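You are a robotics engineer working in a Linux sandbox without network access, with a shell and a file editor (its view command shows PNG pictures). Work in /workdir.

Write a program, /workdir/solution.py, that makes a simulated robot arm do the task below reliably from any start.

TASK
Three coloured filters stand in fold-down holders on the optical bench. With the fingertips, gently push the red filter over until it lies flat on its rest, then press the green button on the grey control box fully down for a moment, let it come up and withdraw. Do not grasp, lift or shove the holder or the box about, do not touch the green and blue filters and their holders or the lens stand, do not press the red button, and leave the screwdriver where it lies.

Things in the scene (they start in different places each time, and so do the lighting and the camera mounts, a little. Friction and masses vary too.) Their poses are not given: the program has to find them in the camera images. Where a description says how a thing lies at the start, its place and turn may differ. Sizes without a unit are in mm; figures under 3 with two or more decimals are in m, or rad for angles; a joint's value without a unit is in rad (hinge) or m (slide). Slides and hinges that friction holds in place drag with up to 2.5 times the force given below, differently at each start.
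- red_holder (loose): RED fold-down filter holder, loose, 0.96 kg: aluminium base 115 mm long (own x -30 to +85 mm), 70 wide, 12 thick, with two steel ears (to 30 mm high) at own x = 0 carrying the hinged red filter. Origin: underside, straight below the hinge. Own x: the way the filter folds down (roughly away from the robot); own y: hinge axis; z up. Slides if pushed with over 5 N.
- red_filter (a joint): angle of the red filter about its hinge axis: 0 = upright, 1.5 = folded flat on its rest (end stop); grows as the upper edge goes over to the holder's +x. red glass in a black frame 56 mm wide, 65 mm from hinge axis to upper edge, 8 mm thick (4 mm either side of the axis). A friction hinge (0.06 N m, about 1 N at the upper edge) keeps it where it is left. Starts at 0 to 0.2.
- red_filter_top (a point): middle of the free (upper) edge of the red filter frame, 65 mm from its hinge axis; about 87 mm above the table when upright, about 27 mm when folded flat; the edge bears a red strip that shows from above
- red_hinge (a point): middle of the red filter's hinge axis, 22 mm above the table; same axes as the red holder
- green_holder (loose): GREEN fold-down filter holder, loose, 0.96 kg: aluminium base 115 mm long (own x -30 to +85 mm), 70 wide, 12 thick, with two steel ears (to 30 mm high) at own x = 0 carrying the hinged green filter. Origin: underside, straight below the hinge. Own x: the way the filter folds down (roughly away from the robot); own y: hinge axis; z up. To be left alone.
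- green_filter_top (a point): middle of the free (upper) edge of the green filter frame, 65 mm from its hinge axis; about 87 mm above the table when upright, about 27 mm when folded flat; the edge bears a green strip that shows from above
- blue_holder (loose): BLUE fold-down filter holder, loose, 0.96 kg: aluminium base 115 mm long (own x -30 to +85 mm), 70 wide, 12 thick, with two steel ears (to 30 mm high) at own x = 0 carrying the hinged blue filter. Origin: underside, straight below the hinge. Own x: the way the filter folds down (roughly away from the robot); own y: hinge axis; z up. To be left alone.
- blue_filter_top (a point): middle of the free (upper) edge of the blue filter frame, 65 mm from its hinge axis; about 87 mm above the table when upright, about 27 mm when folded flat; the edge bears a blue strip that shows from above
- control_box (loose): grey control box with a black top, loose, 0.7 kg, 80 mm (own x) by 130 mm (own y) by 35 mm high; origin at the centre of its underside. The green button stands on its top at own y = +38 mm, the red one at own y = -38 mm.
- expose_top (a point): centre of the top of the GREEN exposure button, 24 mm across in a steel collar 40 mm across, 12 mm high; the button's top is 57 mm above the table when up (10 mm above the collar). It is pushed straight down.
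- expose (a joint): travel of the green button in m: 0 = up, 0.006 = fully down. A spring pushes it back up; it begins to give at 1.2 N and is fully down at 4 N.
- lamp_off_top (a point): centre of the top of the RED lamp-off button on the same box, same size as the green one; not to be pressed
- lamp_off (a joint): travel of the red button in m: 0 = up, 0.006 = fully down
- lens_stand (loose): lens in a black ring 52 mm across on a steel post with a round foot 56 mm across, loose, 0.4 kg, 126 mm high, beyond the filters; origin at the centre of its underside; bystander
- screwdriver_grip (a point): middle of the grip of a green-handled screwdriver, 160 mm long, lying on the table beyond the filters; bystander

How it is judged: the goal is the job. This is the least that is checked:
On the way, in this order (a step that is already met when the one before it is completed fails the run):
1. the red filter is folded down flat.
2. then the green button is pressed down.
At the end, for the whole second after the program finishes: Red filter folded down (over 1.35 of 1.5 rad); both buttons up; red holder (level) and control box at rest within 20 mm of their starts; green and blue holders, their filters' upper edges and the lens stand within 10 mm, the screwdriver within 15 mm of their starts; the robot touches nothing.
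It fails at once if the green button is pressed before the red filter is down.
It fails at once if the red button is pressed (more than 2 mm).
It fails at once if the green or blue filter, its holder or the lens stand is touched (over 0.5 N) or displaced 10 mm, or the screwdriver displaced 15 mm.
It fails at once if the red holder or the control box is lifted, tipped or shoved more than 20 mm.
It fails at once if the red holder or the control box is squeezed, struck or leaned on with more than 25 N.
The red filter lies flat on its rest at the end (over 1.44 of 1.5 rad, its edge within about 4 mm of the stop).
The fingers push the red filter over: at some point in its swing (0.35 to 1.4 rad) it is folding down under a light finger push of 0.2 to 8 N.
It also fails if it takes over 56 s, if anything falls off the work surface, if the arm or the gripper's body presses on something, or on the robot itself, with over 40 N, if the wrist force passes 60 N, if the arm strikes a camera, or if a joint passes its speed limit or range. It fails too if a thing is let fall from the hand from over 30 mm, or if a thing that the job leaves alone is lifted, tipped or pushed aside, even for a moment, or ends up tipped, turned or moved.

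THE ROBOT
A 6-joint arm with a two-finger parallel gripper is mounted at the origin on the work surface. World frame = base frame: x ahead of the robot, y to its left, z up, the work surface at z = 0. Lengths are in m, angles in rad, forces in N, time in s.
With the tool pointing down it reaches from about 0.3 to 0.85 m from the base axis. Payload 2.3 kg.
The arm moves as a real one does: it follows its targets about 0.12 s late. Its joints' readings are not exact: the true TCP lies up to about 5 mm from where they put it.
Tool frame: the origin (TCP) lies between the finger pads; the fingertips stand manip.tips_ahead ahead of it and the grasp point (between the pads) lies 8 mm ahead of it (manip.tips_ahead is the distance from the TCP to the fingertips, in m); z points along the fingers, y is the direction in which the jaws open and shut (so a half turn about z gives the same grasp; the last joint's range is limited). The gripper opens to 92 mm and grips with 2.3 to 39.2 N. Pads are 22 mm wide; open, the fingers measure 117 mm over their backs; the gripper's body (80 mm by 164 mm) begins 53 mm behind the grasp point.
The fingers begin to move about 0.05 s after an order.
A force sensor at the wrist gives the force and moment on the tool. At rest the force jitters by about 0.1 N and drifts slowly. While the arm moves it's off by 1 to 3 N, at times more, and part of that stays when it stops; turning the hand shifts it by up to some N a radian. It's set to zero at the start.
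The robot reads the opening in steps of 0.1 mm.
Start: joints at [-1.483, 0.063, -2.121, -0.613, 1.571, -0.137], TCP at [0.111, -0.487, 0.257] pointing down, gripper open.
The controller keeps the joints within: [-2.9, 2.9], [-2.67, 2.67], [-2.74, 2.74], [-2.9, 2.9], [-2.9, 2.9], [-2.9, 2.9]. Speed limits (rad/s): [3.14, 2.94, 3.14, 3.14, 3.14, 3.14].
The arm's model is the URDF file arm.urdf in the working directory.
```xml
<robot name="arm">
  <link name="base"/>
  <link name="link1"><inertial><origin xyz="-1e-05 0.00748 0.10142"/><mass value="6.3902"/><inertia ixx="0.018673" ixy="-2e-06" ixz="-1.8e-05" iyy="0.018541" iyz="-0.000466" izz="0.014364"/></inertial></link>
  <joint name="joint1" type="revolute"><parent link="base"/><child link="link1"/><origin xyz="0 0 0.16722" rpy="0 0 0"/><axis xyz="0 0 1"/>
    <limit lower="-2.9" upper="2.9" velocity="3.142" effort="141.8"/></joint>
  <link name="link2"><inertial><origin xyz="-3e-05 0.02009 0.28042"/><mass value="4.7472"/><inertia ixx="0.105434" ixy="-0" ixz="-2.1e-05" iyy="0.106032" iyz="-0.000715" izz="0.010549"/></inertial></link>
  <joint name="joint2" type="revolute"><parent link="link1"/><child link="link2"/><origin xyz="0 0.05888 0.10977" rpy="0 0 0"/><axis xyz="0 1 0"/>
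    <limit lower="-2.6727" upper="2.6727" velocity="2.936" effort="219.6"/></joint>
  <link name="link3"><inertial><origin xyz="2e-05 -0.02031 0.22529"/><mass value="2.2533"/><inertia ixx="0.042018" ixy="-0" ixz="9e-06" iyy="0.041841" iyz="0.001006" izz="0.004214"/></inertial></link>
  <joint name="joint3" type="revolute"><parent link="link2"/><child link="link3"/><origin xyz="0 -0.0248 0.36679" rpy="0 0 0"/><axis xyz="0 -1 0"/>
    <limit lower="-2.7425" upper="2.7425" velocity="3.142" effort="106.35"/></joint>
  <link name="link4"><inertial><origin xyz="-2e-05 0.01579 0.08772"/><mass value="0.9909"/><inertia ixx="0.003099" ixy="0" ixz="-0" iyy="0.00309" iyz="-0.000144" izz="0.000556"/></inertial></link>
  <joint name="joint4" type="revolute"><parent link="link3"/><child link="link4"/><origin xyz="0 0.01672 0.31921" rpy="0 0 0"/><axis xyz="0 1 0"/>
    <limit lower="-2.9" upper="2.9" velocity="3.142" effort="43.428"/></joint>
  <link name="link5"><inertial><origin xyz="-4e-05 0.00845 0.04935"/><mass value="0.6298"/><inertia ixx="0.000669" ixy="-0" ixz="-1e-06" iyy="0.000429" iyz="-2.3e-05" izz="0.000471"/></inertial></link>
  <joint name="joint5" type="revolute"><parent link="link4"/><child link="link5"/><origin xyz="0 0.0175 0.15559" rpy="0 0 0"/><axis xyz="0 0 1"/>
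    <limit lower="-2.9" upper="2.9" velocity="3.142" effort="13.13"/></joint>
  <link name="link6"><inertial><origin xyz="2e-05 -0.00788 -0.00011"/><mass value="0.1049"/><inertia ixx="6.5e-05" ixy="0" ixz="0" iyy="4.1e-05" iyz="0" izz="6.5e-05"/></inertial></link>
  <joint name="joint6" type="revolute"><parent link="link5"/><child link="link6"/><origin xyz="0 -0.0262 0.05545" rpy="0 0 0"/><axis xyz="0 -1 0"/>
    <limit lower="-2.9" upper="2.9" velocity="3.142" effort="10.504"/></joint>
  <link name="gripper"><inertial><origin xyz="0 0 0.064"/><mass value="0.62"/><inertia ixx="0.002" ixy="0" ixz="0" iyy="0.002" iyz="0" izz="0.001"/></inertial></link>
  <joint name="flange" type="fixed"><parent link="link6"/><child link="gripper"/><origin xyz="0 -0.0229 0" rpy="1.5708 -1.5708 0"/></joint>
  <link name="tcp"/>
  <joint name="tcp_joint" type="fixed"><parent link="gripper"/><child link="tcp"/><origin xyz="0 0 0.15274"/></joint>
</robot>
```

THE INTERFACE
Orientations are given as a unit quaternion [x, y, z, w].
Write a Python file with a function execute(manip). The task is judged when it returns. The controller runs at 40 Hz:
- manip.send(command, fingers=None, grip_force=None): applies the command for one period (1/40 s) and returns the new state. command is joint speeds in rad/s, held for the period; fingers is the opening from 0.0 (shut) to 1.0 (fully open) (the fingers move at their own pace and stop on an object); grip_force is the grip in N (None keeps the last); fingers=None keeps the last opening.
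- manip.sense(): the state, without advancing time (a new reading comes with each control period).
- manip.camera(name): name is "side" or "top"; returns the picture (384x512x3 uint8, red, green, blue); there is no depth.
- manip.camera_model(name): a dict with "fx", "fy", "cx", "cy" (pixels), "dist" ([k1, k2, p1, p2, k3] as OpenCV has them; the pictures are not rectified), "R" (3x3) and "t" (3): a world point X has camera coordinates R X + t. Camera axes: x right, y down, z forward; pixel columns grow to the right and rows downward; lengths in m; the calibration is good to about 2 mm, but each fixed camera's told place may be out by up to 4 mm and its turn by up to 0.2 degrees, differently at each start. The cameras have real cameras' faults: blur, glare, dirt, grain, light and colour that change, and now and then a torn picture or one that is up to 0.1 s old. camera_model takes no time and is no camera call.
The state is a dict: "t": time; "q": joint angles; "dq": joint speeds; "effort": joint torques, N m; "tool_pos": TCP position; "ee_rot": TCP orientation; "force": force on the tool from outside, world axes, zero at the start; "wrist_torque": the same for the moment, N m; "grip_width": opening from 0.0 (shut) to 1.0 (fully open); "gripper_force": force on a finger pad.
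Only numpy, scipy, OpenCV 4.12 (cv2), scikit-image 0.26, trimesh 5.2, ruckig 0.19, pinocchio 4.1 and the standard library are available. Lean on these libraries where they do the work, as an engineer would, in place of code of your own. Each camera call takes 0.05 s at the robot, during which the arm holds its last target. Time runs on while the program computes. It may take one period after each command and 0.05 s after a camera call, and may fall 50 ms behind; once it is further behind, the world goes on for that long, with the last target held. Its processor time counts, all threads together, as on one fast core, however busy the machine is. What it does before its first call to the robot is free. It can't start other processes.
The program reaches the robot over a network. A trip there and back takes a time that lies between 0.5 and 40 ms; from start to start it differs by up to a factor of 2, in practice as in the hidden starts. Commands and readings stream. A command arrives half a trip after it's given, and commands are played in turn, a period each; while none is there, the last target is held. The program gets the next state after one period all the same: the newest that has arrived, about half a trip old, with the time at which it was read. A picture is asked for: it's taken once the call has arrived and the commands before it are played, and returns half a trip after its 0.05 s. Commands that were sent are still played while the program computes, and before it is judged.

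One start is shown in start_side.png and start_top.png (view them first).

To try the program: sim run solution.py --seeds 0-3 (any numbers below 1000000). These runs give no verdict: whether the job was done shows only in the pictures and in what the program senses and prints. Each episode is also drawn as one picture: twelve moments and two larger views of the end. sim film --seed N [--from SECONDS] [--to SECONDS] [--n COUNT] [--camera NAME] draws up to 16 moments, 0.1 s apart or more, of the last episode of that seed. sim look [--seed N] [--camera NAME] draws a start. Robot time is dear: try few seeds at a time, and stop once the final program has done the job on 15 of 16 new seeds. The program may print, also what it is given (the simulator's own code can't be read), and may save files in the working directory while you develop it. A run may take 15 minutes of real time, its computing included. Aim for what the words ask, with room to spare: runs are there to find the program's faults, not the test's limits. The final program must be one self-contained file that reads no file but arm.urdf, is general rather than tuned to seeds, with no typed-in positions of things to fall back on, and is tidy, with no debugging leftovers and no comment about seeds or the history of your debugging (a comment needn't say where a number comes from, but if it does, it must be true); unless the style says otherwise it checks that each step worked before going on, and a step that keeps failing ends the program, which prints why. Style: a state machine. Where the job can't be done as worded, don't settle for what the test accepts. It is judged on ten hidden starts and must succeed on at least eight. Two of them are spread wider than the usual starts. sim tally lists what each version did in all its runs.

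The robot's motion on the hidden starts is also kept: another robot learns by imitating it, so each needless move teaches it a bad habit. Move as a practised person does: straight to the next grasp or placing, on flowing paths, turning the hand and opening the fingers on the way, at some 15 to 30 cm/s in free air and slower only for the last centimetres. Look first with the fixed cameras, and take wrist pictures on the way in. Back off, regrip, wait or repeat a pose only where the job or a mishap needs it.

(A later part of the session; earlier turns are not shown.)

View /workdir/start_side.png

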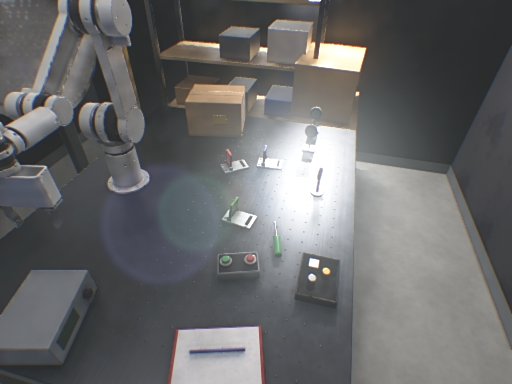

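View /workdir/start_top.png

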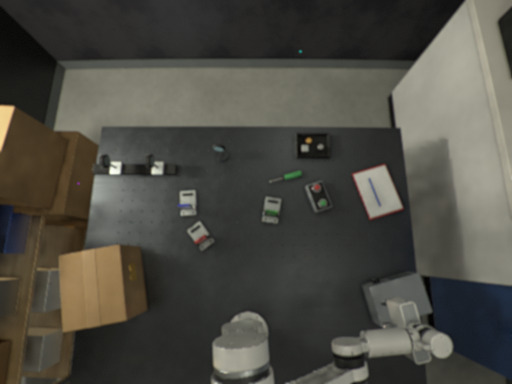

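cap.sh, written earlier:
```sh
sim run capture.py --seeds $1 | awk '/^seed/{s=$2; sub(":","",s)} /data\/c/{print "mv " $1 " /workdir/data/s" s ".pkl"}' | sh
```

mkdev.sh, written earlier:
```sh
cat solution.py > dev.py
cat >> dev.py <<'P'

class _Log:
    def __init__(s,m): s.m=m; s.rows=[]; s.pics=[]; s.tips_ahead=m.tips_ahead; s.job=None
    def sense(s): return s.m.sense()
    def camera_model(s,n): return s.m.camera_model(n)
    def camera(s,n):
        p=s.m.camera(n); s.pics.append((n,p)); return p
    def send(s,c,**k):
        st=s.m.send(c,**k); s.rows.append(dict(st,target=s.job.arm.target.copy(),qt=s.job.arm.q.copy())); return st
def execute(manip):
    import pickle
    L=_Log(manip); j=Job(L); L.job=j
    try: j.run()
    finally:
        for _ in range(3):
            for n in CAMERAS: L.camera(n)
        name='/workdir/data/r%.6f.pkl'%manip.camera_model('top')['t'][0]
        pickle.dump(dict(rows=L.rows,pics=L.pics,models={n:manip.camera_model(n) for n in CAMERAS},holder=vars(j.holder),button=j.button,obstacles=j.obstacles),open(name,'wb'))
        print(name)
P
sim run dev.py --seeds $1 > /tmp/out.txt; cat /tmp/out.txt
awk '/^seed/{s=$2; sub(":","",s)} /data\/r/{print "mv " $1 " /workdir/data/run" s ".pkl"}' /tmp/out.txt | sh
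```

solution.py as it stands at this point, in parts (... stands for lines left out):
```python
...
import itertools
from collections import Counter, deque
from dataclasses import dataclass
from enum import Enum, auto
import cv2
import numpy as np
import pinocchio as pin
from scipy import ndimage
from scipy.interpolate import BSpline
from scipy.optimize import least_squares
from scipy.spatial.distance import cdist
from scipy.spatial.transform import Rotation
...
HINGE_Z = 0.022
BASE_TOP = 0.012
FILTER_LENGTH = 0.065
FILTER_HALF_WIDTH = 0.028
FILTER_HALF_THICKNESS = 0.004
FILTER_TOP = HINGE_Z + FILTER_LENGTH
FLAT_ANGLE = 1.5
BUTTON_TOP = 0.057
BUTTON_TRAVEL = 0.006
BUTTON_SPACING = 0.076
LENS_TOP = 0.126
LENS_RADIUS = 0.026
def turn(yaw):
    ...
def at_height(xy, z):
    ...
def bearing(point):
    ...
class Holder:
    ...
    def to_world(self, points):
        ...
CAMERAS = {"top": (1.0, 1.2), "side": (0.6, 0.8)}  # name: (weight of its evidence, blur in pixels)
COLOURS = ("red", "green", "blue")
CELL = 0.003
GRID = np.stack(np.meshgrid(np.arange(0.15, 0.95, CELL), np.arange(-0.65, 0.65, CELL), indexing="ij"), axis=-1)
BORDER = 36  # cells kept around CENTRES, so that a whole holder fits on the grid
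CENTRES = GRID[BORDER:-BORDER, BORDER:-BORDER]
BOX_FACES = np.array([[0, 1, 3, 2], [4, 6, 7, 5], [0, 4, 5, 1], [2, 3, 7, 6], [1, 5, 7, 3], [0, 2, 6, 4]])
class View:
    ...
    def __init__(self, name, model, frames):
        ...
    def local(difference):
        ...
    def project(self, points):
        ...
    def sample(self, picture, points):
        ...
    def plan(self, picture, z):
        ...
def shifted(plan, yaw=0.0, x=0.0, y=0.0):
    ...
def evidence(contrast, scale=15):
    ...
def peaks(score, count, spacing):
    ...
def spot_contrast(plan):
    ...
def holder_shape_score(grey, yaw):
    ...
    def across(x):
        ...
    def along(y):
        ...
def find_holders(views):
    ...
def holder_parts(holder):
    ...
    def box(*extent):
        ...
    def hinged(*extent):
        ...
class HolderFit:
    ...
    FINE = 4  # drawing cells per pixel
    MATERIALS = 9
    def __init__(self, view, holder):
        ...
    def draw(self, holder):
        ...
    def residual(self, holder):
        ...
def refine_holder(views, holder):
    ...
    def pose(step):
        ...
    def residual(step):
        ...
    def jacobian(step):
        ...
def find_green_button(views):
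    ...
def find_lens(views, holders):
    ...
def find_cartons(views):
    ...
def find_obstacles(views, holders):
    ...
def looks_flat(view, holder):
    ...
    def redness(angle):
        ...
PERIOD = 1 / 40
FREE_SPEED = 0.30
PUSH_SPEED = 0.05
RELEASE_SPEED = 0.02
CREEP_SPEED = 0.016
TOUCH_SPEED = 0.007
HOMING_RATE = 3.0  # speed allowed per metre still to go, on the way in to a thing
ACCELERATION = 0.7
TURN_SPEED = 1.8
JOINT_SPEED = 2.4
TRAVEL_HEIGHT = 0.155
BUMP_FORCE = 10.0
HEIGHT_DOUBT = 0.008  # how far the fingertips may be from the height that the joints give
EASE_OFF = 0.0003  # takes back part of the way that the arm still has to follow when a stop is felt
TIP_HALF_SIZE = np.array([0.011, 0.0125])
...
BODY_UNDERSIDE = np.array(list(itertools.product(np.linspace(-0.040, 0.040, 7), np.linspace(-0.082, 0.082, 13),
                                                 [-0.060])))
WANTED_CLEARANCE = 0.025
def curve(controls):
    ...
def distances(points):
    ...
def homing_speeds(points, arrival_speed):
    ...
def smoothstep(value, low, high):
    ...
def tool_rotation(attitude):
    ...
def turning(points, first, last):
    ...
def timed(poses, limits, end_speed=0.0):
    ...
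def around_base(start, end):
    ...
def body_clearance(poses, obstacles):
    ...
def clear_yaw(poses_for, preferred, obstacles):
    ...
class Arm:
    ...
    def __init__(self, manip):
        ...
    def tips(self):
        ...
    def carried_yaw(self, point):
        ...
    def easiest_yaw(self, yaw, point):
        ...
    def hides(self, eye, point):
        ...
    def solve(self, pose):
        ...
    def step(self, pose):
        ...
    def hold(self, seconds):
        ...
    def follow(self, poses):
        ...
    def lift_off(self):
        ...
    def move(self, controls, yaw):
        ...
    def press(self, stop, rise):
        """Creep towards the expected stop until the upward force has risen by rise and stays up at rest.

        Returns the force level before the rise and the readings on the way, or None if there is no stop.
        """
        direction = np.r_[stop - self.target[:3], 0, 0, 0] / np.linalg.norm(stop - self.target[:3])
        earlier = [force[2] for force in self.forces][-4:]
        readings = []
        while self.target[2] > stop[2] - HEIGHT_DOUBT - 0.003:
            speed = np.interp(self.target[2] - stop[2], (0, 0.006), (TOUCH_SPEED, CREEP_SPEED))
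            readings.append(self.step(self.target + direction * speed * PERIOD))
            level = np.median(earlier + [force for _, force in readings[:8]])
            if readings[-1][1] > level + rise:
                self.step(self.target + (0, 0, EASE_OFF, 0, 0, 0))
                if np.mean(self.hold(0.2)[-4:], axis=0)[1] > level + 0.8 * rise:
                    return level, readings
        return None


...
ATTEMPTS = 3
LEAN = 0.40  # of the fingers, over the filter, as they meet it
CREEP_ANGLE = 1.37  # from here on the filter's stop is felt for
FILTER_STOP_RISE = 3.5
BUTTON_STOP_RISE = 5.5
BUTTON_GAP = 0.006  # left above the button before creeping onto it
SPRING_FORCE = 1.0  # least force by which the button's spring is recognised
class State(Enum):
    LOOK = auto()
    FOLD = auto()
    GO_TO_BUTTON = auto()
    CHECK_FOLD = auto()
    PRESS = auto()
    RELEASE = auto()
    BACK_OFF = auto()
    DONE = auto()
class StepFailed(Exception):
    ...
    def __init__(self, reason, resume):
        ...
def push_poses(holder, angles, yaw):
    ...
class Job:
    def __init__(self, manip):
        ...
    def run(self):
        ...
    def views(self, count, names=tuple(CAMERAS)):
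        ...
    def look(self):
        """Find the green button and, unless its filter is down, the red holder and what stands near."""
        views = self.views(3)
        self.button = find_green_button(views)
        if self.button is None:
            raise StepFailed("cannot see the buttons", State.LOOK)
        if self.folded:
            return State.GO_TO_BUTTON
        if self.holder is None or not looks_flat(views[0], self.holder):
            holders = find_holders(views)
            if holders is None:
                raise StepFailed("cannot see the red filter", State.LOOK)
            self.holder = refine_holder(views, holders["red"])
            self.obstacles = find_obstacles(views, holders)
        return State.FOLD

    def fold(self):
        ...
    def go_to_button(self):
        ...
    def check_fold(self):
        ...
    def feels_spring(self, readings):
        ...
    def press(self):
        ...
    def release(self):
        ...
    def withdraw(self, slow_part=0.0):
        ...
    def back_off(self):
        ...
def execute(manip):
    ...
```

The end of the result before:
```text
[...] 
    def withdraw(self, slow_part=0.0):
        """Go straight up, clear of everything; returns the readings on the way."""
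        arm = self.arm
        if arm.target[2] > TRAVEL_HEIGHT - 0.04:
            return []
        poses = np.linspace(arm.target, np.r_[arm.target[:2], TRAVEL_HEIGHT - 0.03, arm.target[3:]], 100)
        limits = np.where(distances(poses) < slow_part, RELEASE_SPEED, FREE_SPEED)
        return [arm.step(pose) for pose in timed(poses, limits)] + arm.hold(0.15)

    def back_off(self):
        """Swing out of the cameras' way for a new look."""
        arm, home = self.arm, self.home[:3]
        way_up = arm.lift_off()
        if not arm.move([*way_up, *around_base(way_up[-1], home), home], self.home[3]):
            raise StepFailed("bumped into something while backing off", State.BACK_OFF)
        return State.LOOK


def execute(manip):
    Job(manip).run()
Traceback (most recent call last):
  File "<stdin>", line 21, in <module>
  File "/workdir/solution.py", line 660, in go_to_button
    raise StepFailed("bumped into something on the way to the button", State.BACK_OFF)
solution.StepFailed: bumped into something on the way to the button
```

```bash
cd /workdir; python3 - <<'E'
from solution import *
class M:
    tips_ahead=.019
    def sense(s): return dict(q=np.array([-1.483,.063,-2.121,-.613,1.571,-.137]),tool_pos=np.array([.111,-.487,.257]),ee_rot=np.array([.782,-.6233,0,0]),force=np.zeros(3))
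    def send(s,v,**k):
        a=s.j.arm; pin.framesForwardKinematics(a.model,a.data,a.q); T=a.data.oMf[a.frame]
        st=dict(tool_pos=T.translation.copy(),ee_rot=Rotation.from_matrix(T.rotation).as_quat(),force=np.zeros(3))
        tip=T.translation+T.rotation[:,2]*.019; s.err=max(s.err,np.linalg.norm(tip-a.target[:3])); s.v=max(s.v,abs(v).max()); s.q=np.maximum(s.q,abs(a.q)); s.z4=min(s.z4,a.data.oMi[4].translation[2])
        st['force'][2]=max(0,.029-tip[2])*15000
        return st
import solution
for x,y in [(.34,0),(.34,.4),(.36,-.2),(.66,0),(.66,.3),(.64,.4),(.66,-.2)]:
    m=M();m.err=m.v=0;m.q=np.zeros(6);m.z4=9
    for yaw in (-.7,0,.7):
      for off in (-1.5,0,1.5):
        solution.clear_yaw=lambda f,p,o:p+off
        j=Job(m);m.j=j;j.holder=Holder(np.array([x,y]),yaw);j.button=np.array([x+.03,-.42]);j.fold();j.go_to_button()
    print(x,y,'err mm %.1f vmax %.2f z4 %.2f'%(m.err*1e3,m.v,m.z4),m.q.round(2))
E
```

```text
0.34 0 err mm 7.3 vmax 2.40 z4 0.25 [1.48 2.48 2.71 1.86 1.75 1.75]
0.34 0.4 err mm 4.2 vmax 2.40 z4 0.25 [1.48 2.48 2.38 1.5  1.96 1.82]
0.36 -0.2 err mm 4.8 vmax 2.40 z4 0.25 [1.48 2.47 2.54 1.62 1.58 1.63]
0.66 0 err mm 2.9 vmax 2.40 z4 0.25 [1.48 2.05 2.15 0.94 1.78 1.68]
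0.66 0.3 err mm 2.9 vmax 2.40 z4 0.25 [1.48 2.05 2.16 0.92 1.9  1.5 ]
0.64 0.4 err mm 2.2 vmax 2.40 z4 0.25 [1.48 2.09 2.15 1.01 1.93 1.45]
0.66 -0.2 err mm 2.7 vmax 2.40 z4 0.25 [1.48 2.05 2.13 0.89 1.68 1.43]
```

```bash
cd /workdir; cat > /tmp/reach.py <<'E'
import sys; sys.path.insert(0,'/workdir')
from solution import *
import pickle
np.set_printoptions(precision=2,suppress=True,linewidth=200)
class M:
    tips_ahead=.019
    def sense(s): return dict(q=np.array([-1.483,.063,-2.121,-.613,1.571,-.137]),tool_pos=np.array([.111,-.487,.257]),ee_rot=np.array([.782,-.6233,0,0]),force=np.zeros(3))
    def send(s,v,**k):
        a=s.j.arm; pin.framesForwardKinematics(a.model,a.data,a.q); T=a.data.oMf[a.frame]
        st=dict(tool_pos=T.translation.copy(),ee_rot=Rotation.from_matrix(T.rotation).as_quat(),force=np.zeros(3))
        tip=T.translation+T.rotation[:,2]*.019; s.rows.append(np.r_[np.linalg.norm(tip-a.target[:3])*1e3,v,a.q,tip])
        st['force'][2]=max(0,.029-tip[2])*15000
        return st
import solution
for x,y in [(.34,0),(.38,0),(.34,.4),(.36,-.2),(.66,0),(.66,.3),(.64,.4),(.66,-.2)]:
    m=M();m.rows=[]
    for yaw in (-.7,0,.7):
      for off in (-1.5,0,1.5):
        solution.clear_yaw=lambda f,p,o:p+off
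        j=Job(m);m.j=j;j.holder=Holder(np.array([x,y]),yaw);j.button=np.array([x+.03,-.42]);j.fold();j.go_to_button()
    A=np.array(m.rows);k=A[:,0].argmax();print(x,y,'err %.1f at'%A[k,0],A[k,13:],'vmax',abs(A[:,1:7]).max(0),'\n   qmin',A[:,7:13].min(0),'qmax',A[:,7:13].max(0))
for s in (1,103):
    Q=np.array([r['q'] for r in pickle.load(open(f'data/run{s}.pkl','rb'))['rows']]);print(Q.min(0),Q.max(0))
E
python3 /tmp/reach.py
```

```text
0.34 0 err 7.3 at [ 0.37 -0.02  0.04] vmax [0.95 1.41 2.4  1.68 0.44 1.59] 
   qmin [-1.48 -0.25 -2.71 -1.86  1.24 -1.75] qmax [0.38 2.48 2.17 1.5  1.75 1.42]
0.38 0 err 2.5 at [ 0.82 -0.37  0.03] vmax [0.92 1.45 2.4  1.62 0.42 1.59] 
   qmin [-1.48 -0.13 -2.6  -1.68  1.25 -1.74] qmax [0.35 2.45 2.07 1.41 1.75 1.42]
0.34 0.4 err 4.2 at [0.63 0.64 0.04] vmax [0.77 1.47 2.4  1.61 0.53 1.48] 
   qmin [-1.48 -0.05 -2.38 -1.33  1.39 -1.82] qmax [0.73 2.48 2.18 1.5  1.96 1.37]
0.36 -0.2 err 4.8 at [ 0.74 -0.52  0.05] vmax [0.96 1.51 2.4  1.68 0.66 1.66] 
   qmin [-1.48 -0.05 -2.54 -1.62  1.18 -1.63] qmax [0.18 2.47 2.05 1.38 1.58 1.34]
0.66 0 err 2.9 at [0.9  0.   0.04] vmax [0.68 1.45 2.4  1.61 0.36 1.58] 
   qmin [-1.48  0.06 -2.15 -0.94  1.26 -1.68] qmax [0.13 2.05 1.14 0.78 1.78 1.42]
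0.66 0.3 err 2.9 at [0.8  0.42 0.04] vmax [0.65 1.42 2.4  1.62 0.44 1.49] 
   qmin [-1.48  0.06 -2.16 -0.81  1.34 -1.5 ] qmax [0.41 2.05 1.37 0.92 1.9  1.35]
0.64 0.4 err 2.2 at [0.81 0.4  0.04] vmax [0.63 1.44 2.4  1.56 0.48 1.46] 
   qmin [-1.48  0.06 -2.15 -0.74  1.36 -1.4 ] qmax [0.51 2.09 1.51 1.01 1.93 1.45]
0.66 -0.2 err 2.7 at [ 0.83 -0.34  0.04] vmax [0.66 1.51 2.4  1.67 0.46 2.14] 
   qmin [-1.48  0.06 -2.13 -0.89  1.21 -1.43] qmax [-0.07  2.05  1.05  0.7   1.68  1.34]
[-1.48 -0.   -2.27 -1.34  1.48 -0.14] [ 0.08  0.74 -1.88 -0.24  1.64  1.09]
[-1.48 -0.02 -2.29 -1.32  1.42 -1.59] [ 0.27  0.71 -1.92 -0.25  1.58  0.15]
```

```bash
cd /workdir; python3 - <<'E'
s=open('solution.py').read()
def rep(a,b):
    global s
    assert s.count(a)==1,a
    s=s.replace(a,b)
rep("        readings = []\n        while","        readings = []\n        ease_off = EASE_OFF\n        while")
rep("                self.step(self.target + (0, 0, EASE_OFF, 0, 0, 0))\n","                self.step(self.target + (0, 0, ease_off, 0, 0, 0))\n                ease_off = 0.0\n")
rep("Find the green button and, unless its filter is down, the red holder and what stands near.","Find the green button and, unless the red filter is down, its holder and what stands near.")
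open('solution.py','w').write(s)
E
python3 /tmp/reach.py | head -16; sim run solution.py --seeds 200-207
```

```text
0.34 0 err 7.3 at [ 0.37 -0.02  0.04] vmax [0.95 1.27 0.61 1.57 0.44 1.52] 
   qmin [-1.48 -0.25 -2.71 -1.86  1.24 -1.75] qmax [-0.02  0.71 -2.09 -0.25  1.75  1.35]
0.38 0 err 0.0 at [ 0.4  -0.02  0.05] vmax [0.92 1.   0.6  1.39 0.42 1.54] 
   qmin [-1.48 -0.13 -2.6  -1.68  1.25 -1.74] qmax [-0.02  0.66 -2.   -0.28  1.75  1.37]
0.34 0.4 err 0.0 at [0.37 0.31 0.13] vmax [0.82 0.65 0.61 1.15 0.53 1.18] 
   qmin [-1.48 -0.05 -2.63 -1.33  1.39 -1.82] qmax [ 0.73  0.72 -1.81 -0.24  1.96  1.53]
0.36 -0.2 err 0.0 at [ 0.26 -0.34  0.18] vmax [0.96 1.12 0.62 1.32 0.66 2.25] 
   qmin [-1.48 -0.05 -2.54 -1.61  1.18 -1.63] qmax [-0.47  0.65 -2.04 -0.28  1.58  1.12]
0.66 0 err 0.0 at [ 0.69 -0.37  0.14] vmax [0.68 0.45 0.67 1.1  0.36 1.66] 
   qmin [-1.48  0.06 -2.15 -0.94  1.26 -1.68] qmax [-0.01  1.08 -1.05 -0.1   1.78  1.42]
0.66 0.3 err 0.0 at [0.67 0.31 0.06] vmax [0.65 0.46 0.68 1.09 0.44 1.42] 
   qmin [-1.48  0.06 -2.16 -0.81  1.34 -1.5 ] qmax [ 0.37  1.07 -0.89  0.03  1.9   1.34]
0.64 0.4 err 0.0 at [0.65 0.41 0.07] vmax [0.63 0.48 0.86 1.18 0.48 1.38] 
   qmin [-1.48  0.06 -2.15 -0.74  1.36 -1.4 ] qmax [ 0.49  1.15 -0.63  0.18  1.93  1.45]
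0.66 -0.2 err 0.0 at [ 0.69 -0.37  0.15] vmax [0.66 0.48 0.69 1.07 0.46 2.15] 
   qmin [-1.48  0.06 -2.13 -0.89  1.21 -1.43] qmax [-0.28  1.08 -1.05 -0.06  1.68  1.32]
seed 200: ran (13.5 s, 0.42 s of it while the program computed)
  peaks (forces smoothed over 0.04 s; joint_speed as a share of its limit): {'wrist_N': 11.43, 'joint_speed': 0.35}
  printed:
    Done: the red filter is flat and the green button was pressed and released.
seed 201: ran (14.97 s, 0.53 s of it while the program computed)
  peaks (forces smoothed over 0.04 s; joint_speed as a share of its limit): {'wrist_N': 9.14, 'joint_speed': 0.36}
  printed:
    Done: the red filter is flat and the green button was pressed and released.
seed 202: ran (14.2 s, 0.48 s of it while the program computed)
  peaks (forces smoothed over 0.04 s; joint_speed as a share of its limit): {'wrist_N': 11.53, 'joint_speed': 0.36}
  printed:
    Done: the red filter is flat and the green button was pressed and released.
seed 203: ran (13.62 s, 0.5 s of it while the program computed)
  peaks (forces smoothed over 0.04 s; joint_speed as a share of its limit): {'wrist_N': 14.38, 'joint_speed': 0.39}
  printed:
    Done: the red filter is flat and the green button was pressed and released.
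seed 204: ran (14.1 s, 0.48 s of it while the program computed)
  peaks (forces smoothed over 0.04 s; joint_speed as a share of its limit): {'wrist_N': 12.33, 'joint_speed': 0.37}
  printed:
    Done: the red filter is flat and the green button was pressed and released.
seed 205: ran (16.12 s, 0.43 s of it while the program computed)
  peaks (forces smoothed over 0.04 s; joint_speed as a share of its limit): {'wrist_N': 8.93, 'joint_speed': 0.29}
  printed:
    Done: the red filter is flat and the green button was pressed and released.
seed 206: ran (14.47 s, 0.4 s of it while the program computed)
  peaks (forces smoothed over 0.04 s; joint_speed as a share of its limit): {'wrist_N': 13.94, 'joint_speed': 0.32}
  printed:
    Done: the red filter is flat and the green button was pressed and released.
seed 207: ran (16.28 s, 0.49 s of it while the program computed)
  peaks (forces smoothed over 0.04 s; joint_speed as a share of its limit): {'wrist_N': 10.15, 'joint_speed': 0.29}
  printed:
    Done: the red filter is flat and the green button was pressed and released.
seed 200 drawn, picture: /workdir/pics/film_48_200.png
seed 201 drawn, picture: /workdir/pics/film_48_201.png
seed 202 drawn, picture: /workdir/pics/film_48_202.png
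seed 203 drawn, picture: /workdir/pics/film_48_203.png
seed 204 drawn, picture: /workdir/pics/film_48_204.png
seed 205 drawn, picture: /workdir/pics/film_48_205.png
seed 206 drawn, picture: /workdir/pics/film_48_206.png
seed 207 drawn, picture: /workdir/pics/film_48_207.png
8 run
```

```bash
cd /workdir; sim run solution.py --seeds 208-215 | grep -v drawn; for s in $(seq 200 215); do f=$(sim look --seed $s --camera top | awk '{print $2}'); mv $f data/look_${s}_top.png; done
python3 - <<'E'
import cv2,glob,numpy as np
for h in range(2):
  T=[]
  for s in range(200+8*h,208+8*h):
    f=cv2.imread(glob.glob(f'/workdir/pics/film_*_{s}.png')[0])[675:,:600]
    a=cv2.resize(cv2.imread(f'/workdir/data/look_{s}_top.png'),(600,450),interpolation=cv2.INTER_CUBIC)
    t=np.hstack([cv2.resize(i[150:320,185:425],None,fx=2,fy=2,interpolation=cv2.INTER_CUBIC) for i in (a,f)])
    for x in range(0,960,60): t[::4,x]=(0,255,255)
    for y in range(0,340,60): t[y,::4]=(0,255,255)
    cv2.putText(t,str(s),(5,20),0,.7,(0,255,255),2);T.append(t)
  cv2.imwrite(f'/tmp/end{h}.png',np.vstack([np.hstack(T[i:i+2]) for i in range(0,8,2)]))
E
```

View /tmp/end0.png

View /tmp/end1.png

```text
seed 208: ran (13.92 s, 0.46 s of it while the program computed)
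  peaks (forces smoothed over 0.04 s; joint_speed as a share of its limit): {'wrist_N': 11.81, 'joint_speed': 0.37}
  printed:
    Done: the red filter is flat and the green button was pressed and released.
seed 209: ran (15.5 s, 0.5 s of it while the program computed)
  peaks (forces smoothed over 0.04 s; joint_speed as a share of its limit): {'wrist_N': 12.06, 'joint_speed': 0.32}
  printed:
    Done: the red filter is flat and the green button was pressed and released.
seed 210: ran (14.68 s, 0.47 s of it while the program computed)
  peaks (forces smoothed over 0.04 s; joint_speed as a share of its limit): {'wrist_N': 10.14, 'joint_speed': 0.39}
  printed:
    Done: the red filter is flat and the green button was pressed and released.
seed 211: ran (13.67 s, 0.53 s of it while the program computed)
  peaks (forces smoothed over 0.04 s; joint_speed as a share of its limit): {'wrist_N': 9.97, 'joint_speed': 0.33}
  printed:
    Done: the red filter is flat and the green button was pressed and released.
seed 212: ran (14.39 s, 0.45 s of it while the program computed)
  peaks (forces smoothed over 0.04 s; joint_speed as a share of its limit): {'wrist_N': 10.42, 'joint_speed': 0.38}
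  printed:
    Done: the red filter is flat and the green button was pressed and released.
seed 213: ran (15.82 s, 0.53 s of it while the program computed)
  peaks (forces smoothed over 0.04 s; joint_speed as a share of its limit): {'wrist_N': 9.92, 'joint_speed': 0.3}
  printed:
    Done: the red filter is flat and the green button was pressed and released.
seed 214: ran (14.97 s, 0.52 s of it while the program computed)
  peaks (forces smoothed over 0.04 s; joint_speed as a share of its limit): {'wrist_N': 12.8, 'joint_speed': 0.34}
  printed:
    Done: the red filter is flat and the green button was pressed and released.
seed 215: ran (13.26 s, 0.46 s of it while the program computed)
  peaks (forces smoothed over 0.04 s; joint_speed as a share of its limit): {'wrist_N': 9.79, 'joint_speed': 0.34}
  printed:
    Done: the red filter is flat and the green button was pressed and released.
8 run
```

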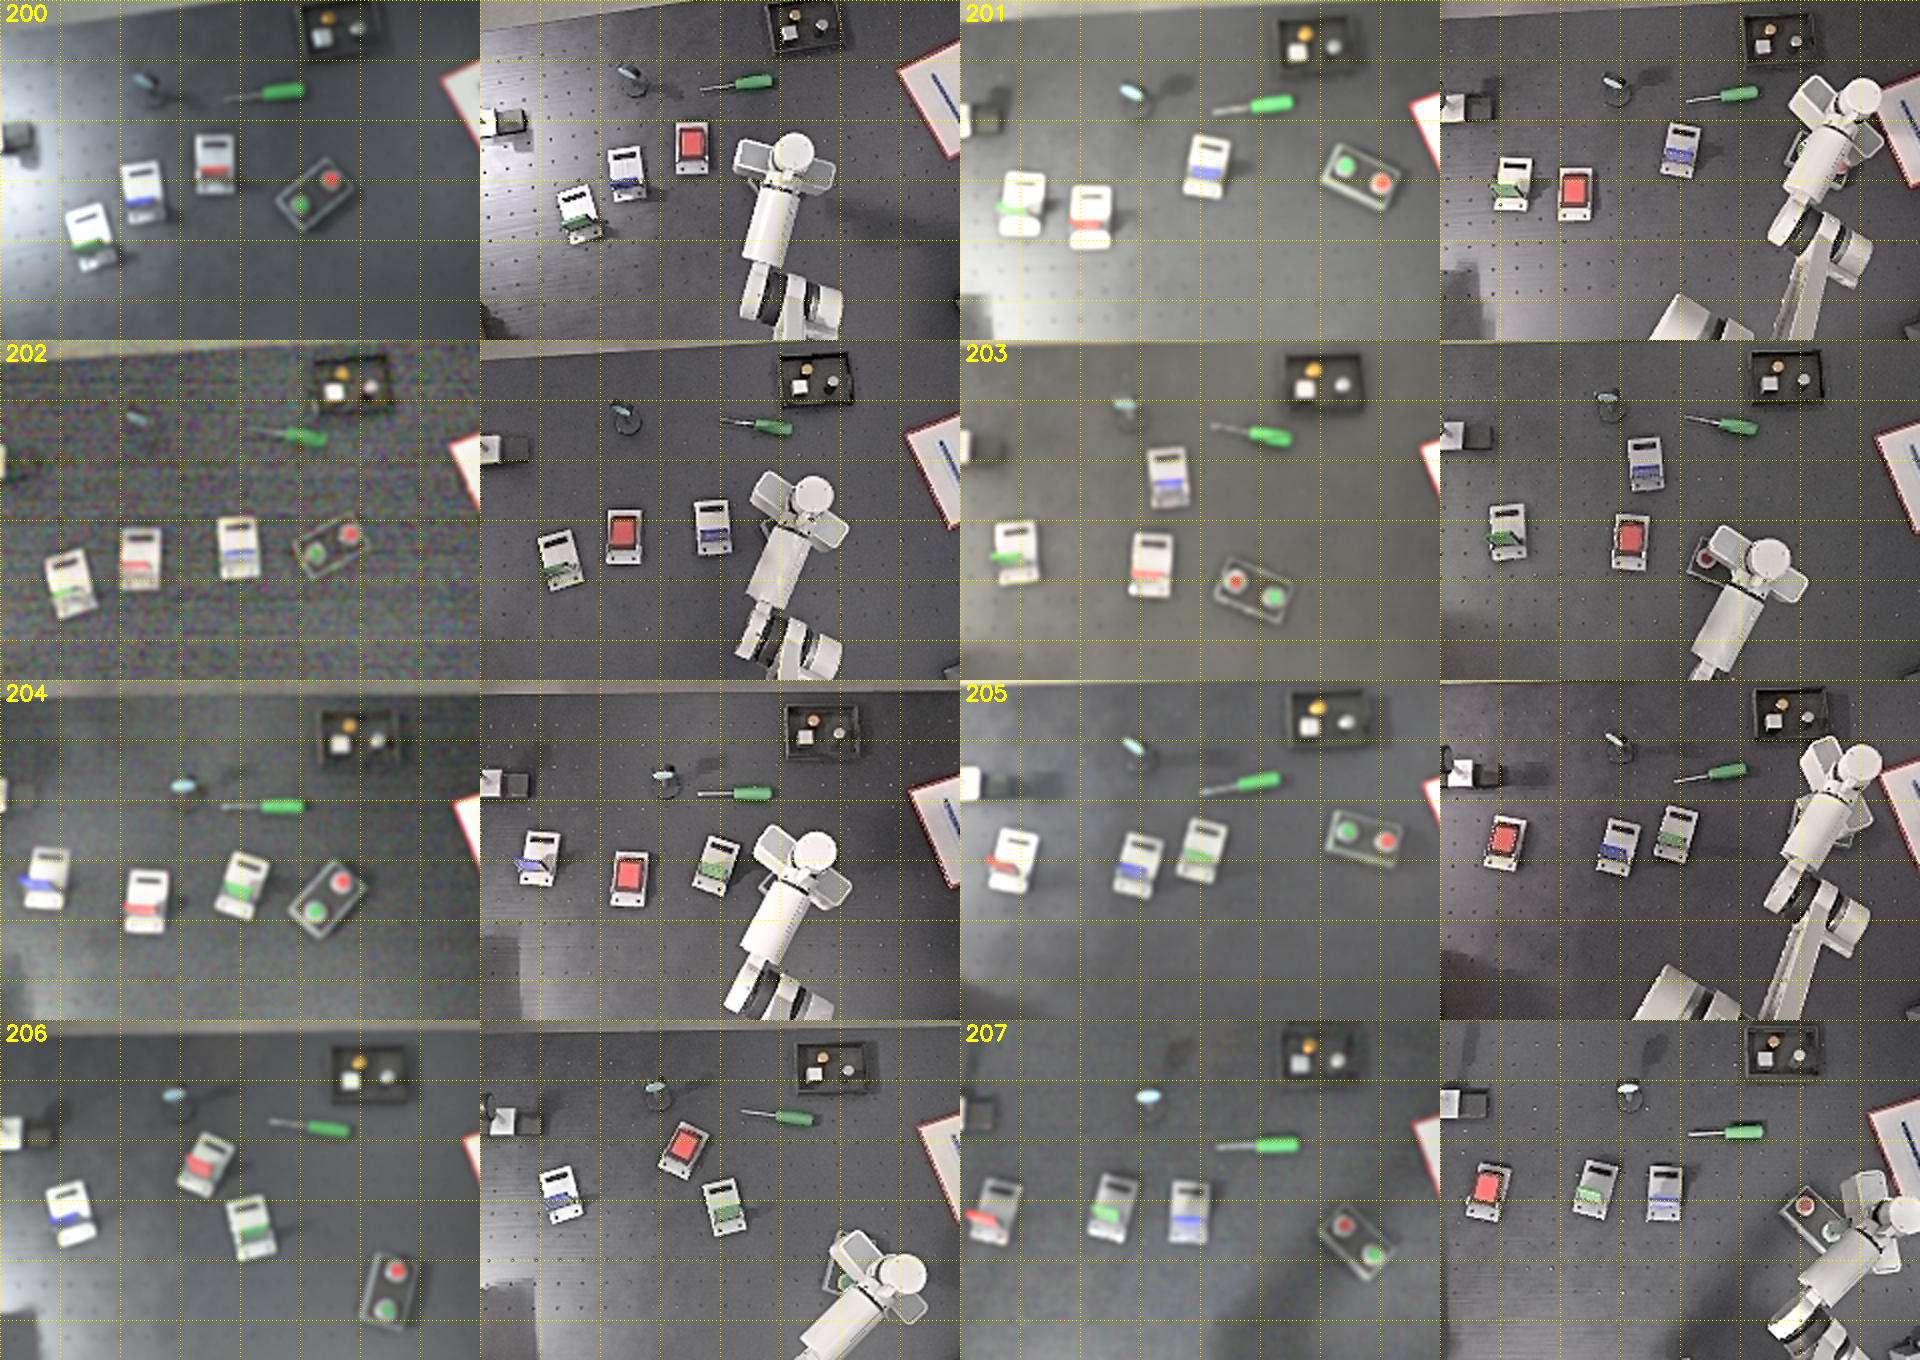

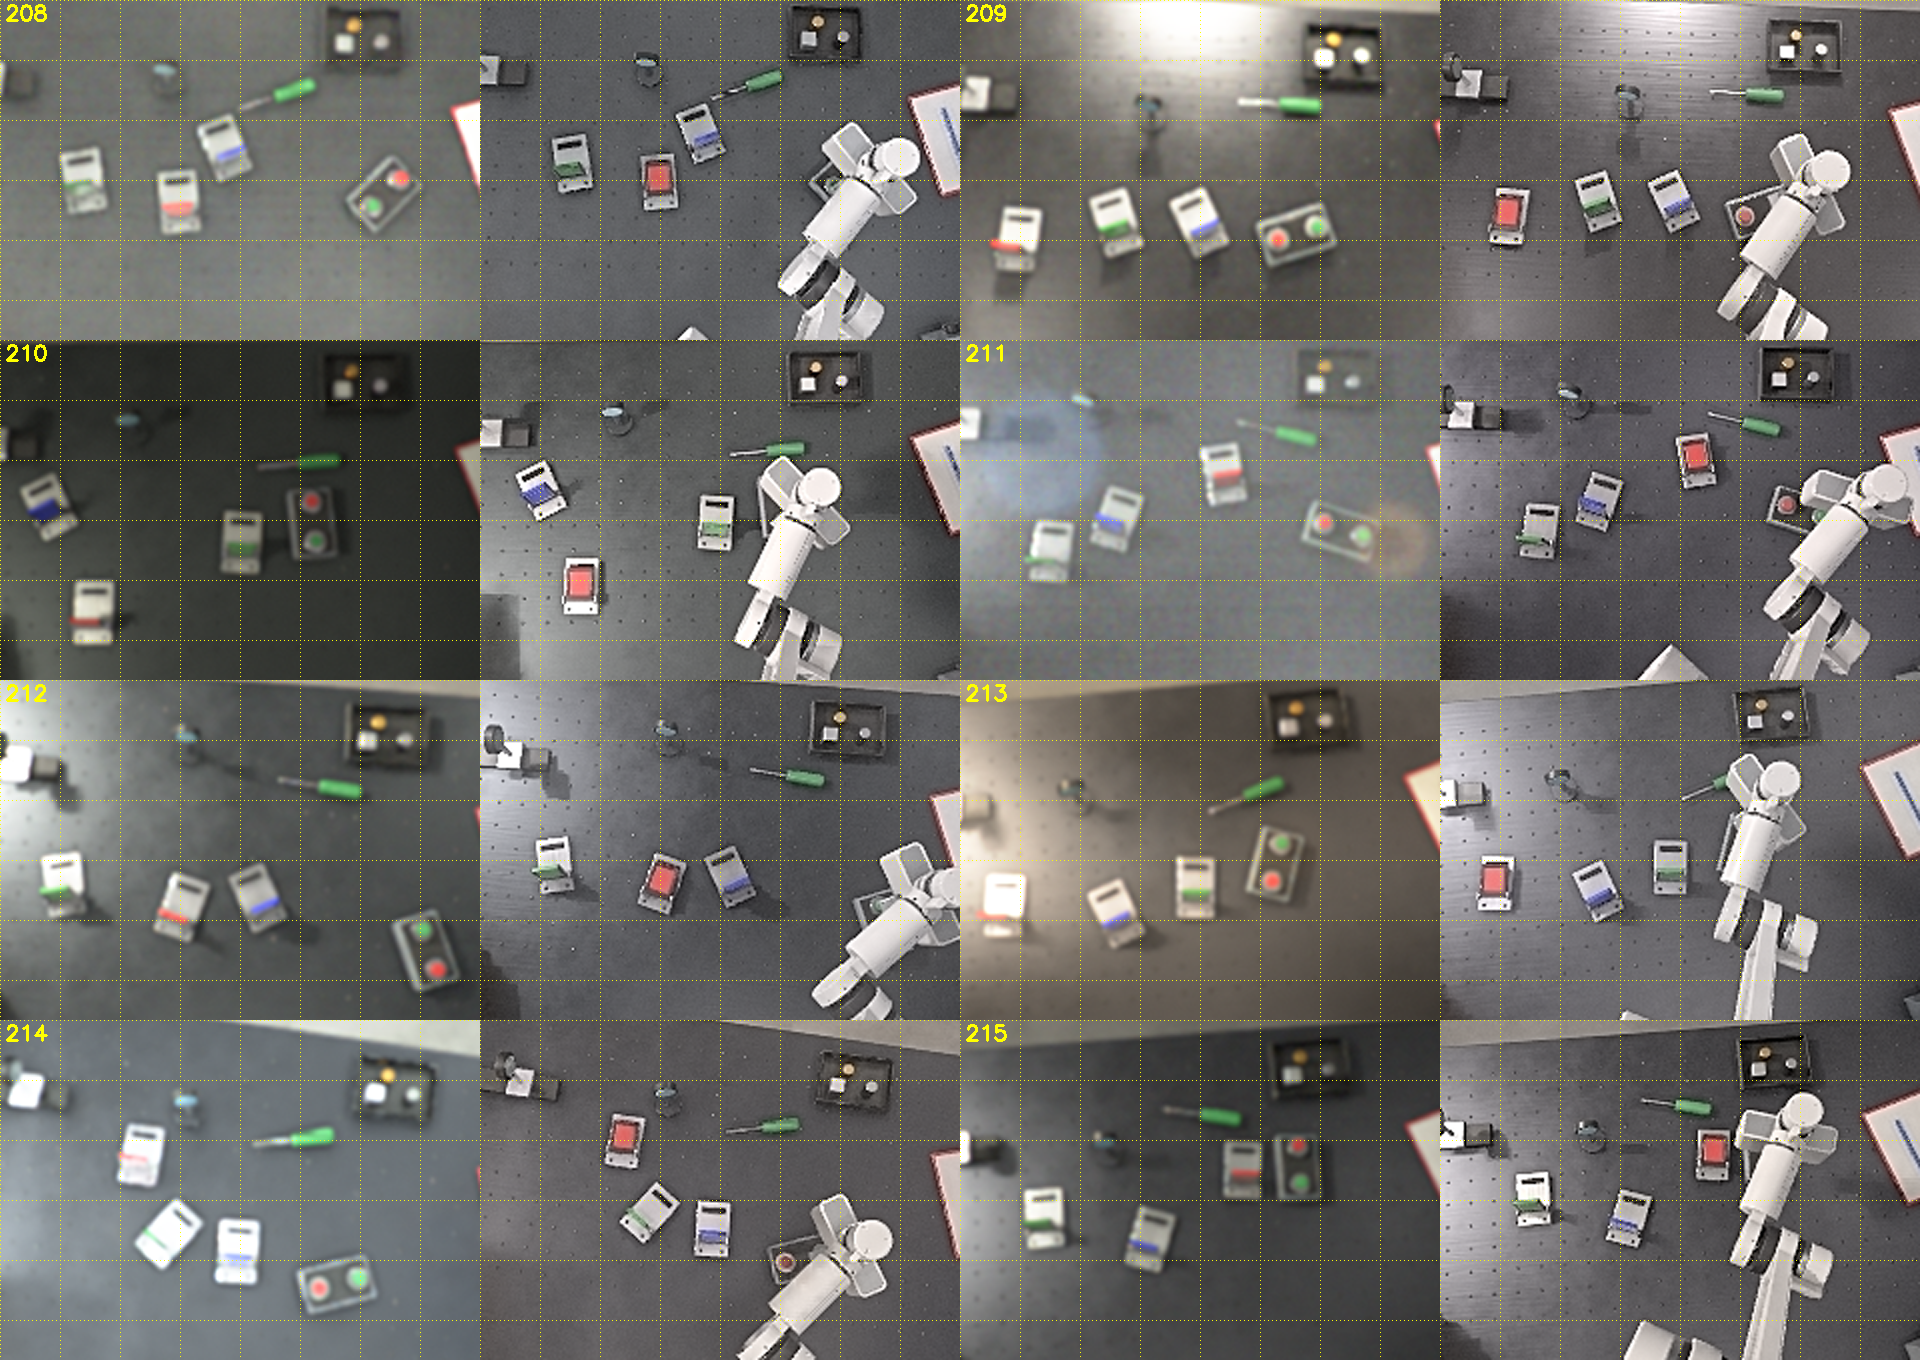

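```bash
cd /workdir; sim tally; mkdir -p /tmp/dev; mv capture.py cap.sh dev.py fault.py mkdev.sh percept.py data /tmp/dev/; rm -rf __pycache__; grep -n -i "print\|seed" solution.py; python3 - <<'E'
import re,ast
s=open('solution.py').read()
names=set(re.findall(r'^([A-Z_]+) =',s,re.M))|set(re.findall(r'def (\w+)',s))|{a.asname or a.name for n in ast.parse(s).body if isinstance(n,(ast.Import,ast.ImportFrom)) for a in n.names}
print('unused:',[n for n in names if len(re.findall(r'\b'+n+r'\b',s))<2])
E
ls
```

```text
version 1, capture.py: 4 runs, on seeds 0-3; peak wrist force 0 N, highest fall 0 mm, largest shift of a thing to be left alone 0 mm
version 2, capture.py: 21 runs, on seeds 10-19,21-22,26-29,31,33,36,41,46; peak wrist force 0 N, highest fall 0 mm, largest shift of a thing to be left alone 0 mm
version 3, dev.py: 2 runs, on seeds 2-3; peak wrist force 15 N, highest fall 0 mm, largest shift of a thing to be left alone 4 mm
version 4, dev.py: 3 runs, on seeds 2,16,28; peak wrist force 18 N, highest fall 0 mm, largest shift of a thing to be left alone 2 mm
version 5, dev.py: 4 runs, on seeds 100-103; peak wrist force 12 N, highest fall 0 mm, largest shift of a thing to be left alone 53 mm
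version 6, dev.py: 5 runs, on seeds 1,21,26,31,103; peak wrist force 13 N, highest fall 0 mm, largest shift of a thing to be left alone 2 mm
version 7, fault.py: 1 runs, on seeds 0; peak wrist force 8 N, highest fall 0 mm, largest shift of a thing to be left alone 2 mm
version 8, solution.py as it stands: 16 runs, on seeds 200-215; peak wrist force 14 N, highest fall 0 mm, largest shift of a thing to be left alone 4 mm
598:                print(f"{state.name} failed: {failure}")
603:                    print(f"Giving up after {ATTEMPTS} attempts: {failure}")
605:        print("Done: the red filter is flat and the green button was pressed and released.")
unused: ['execute']
arm.urdf
pics
solution.py
start_side.png
start_top.png
```

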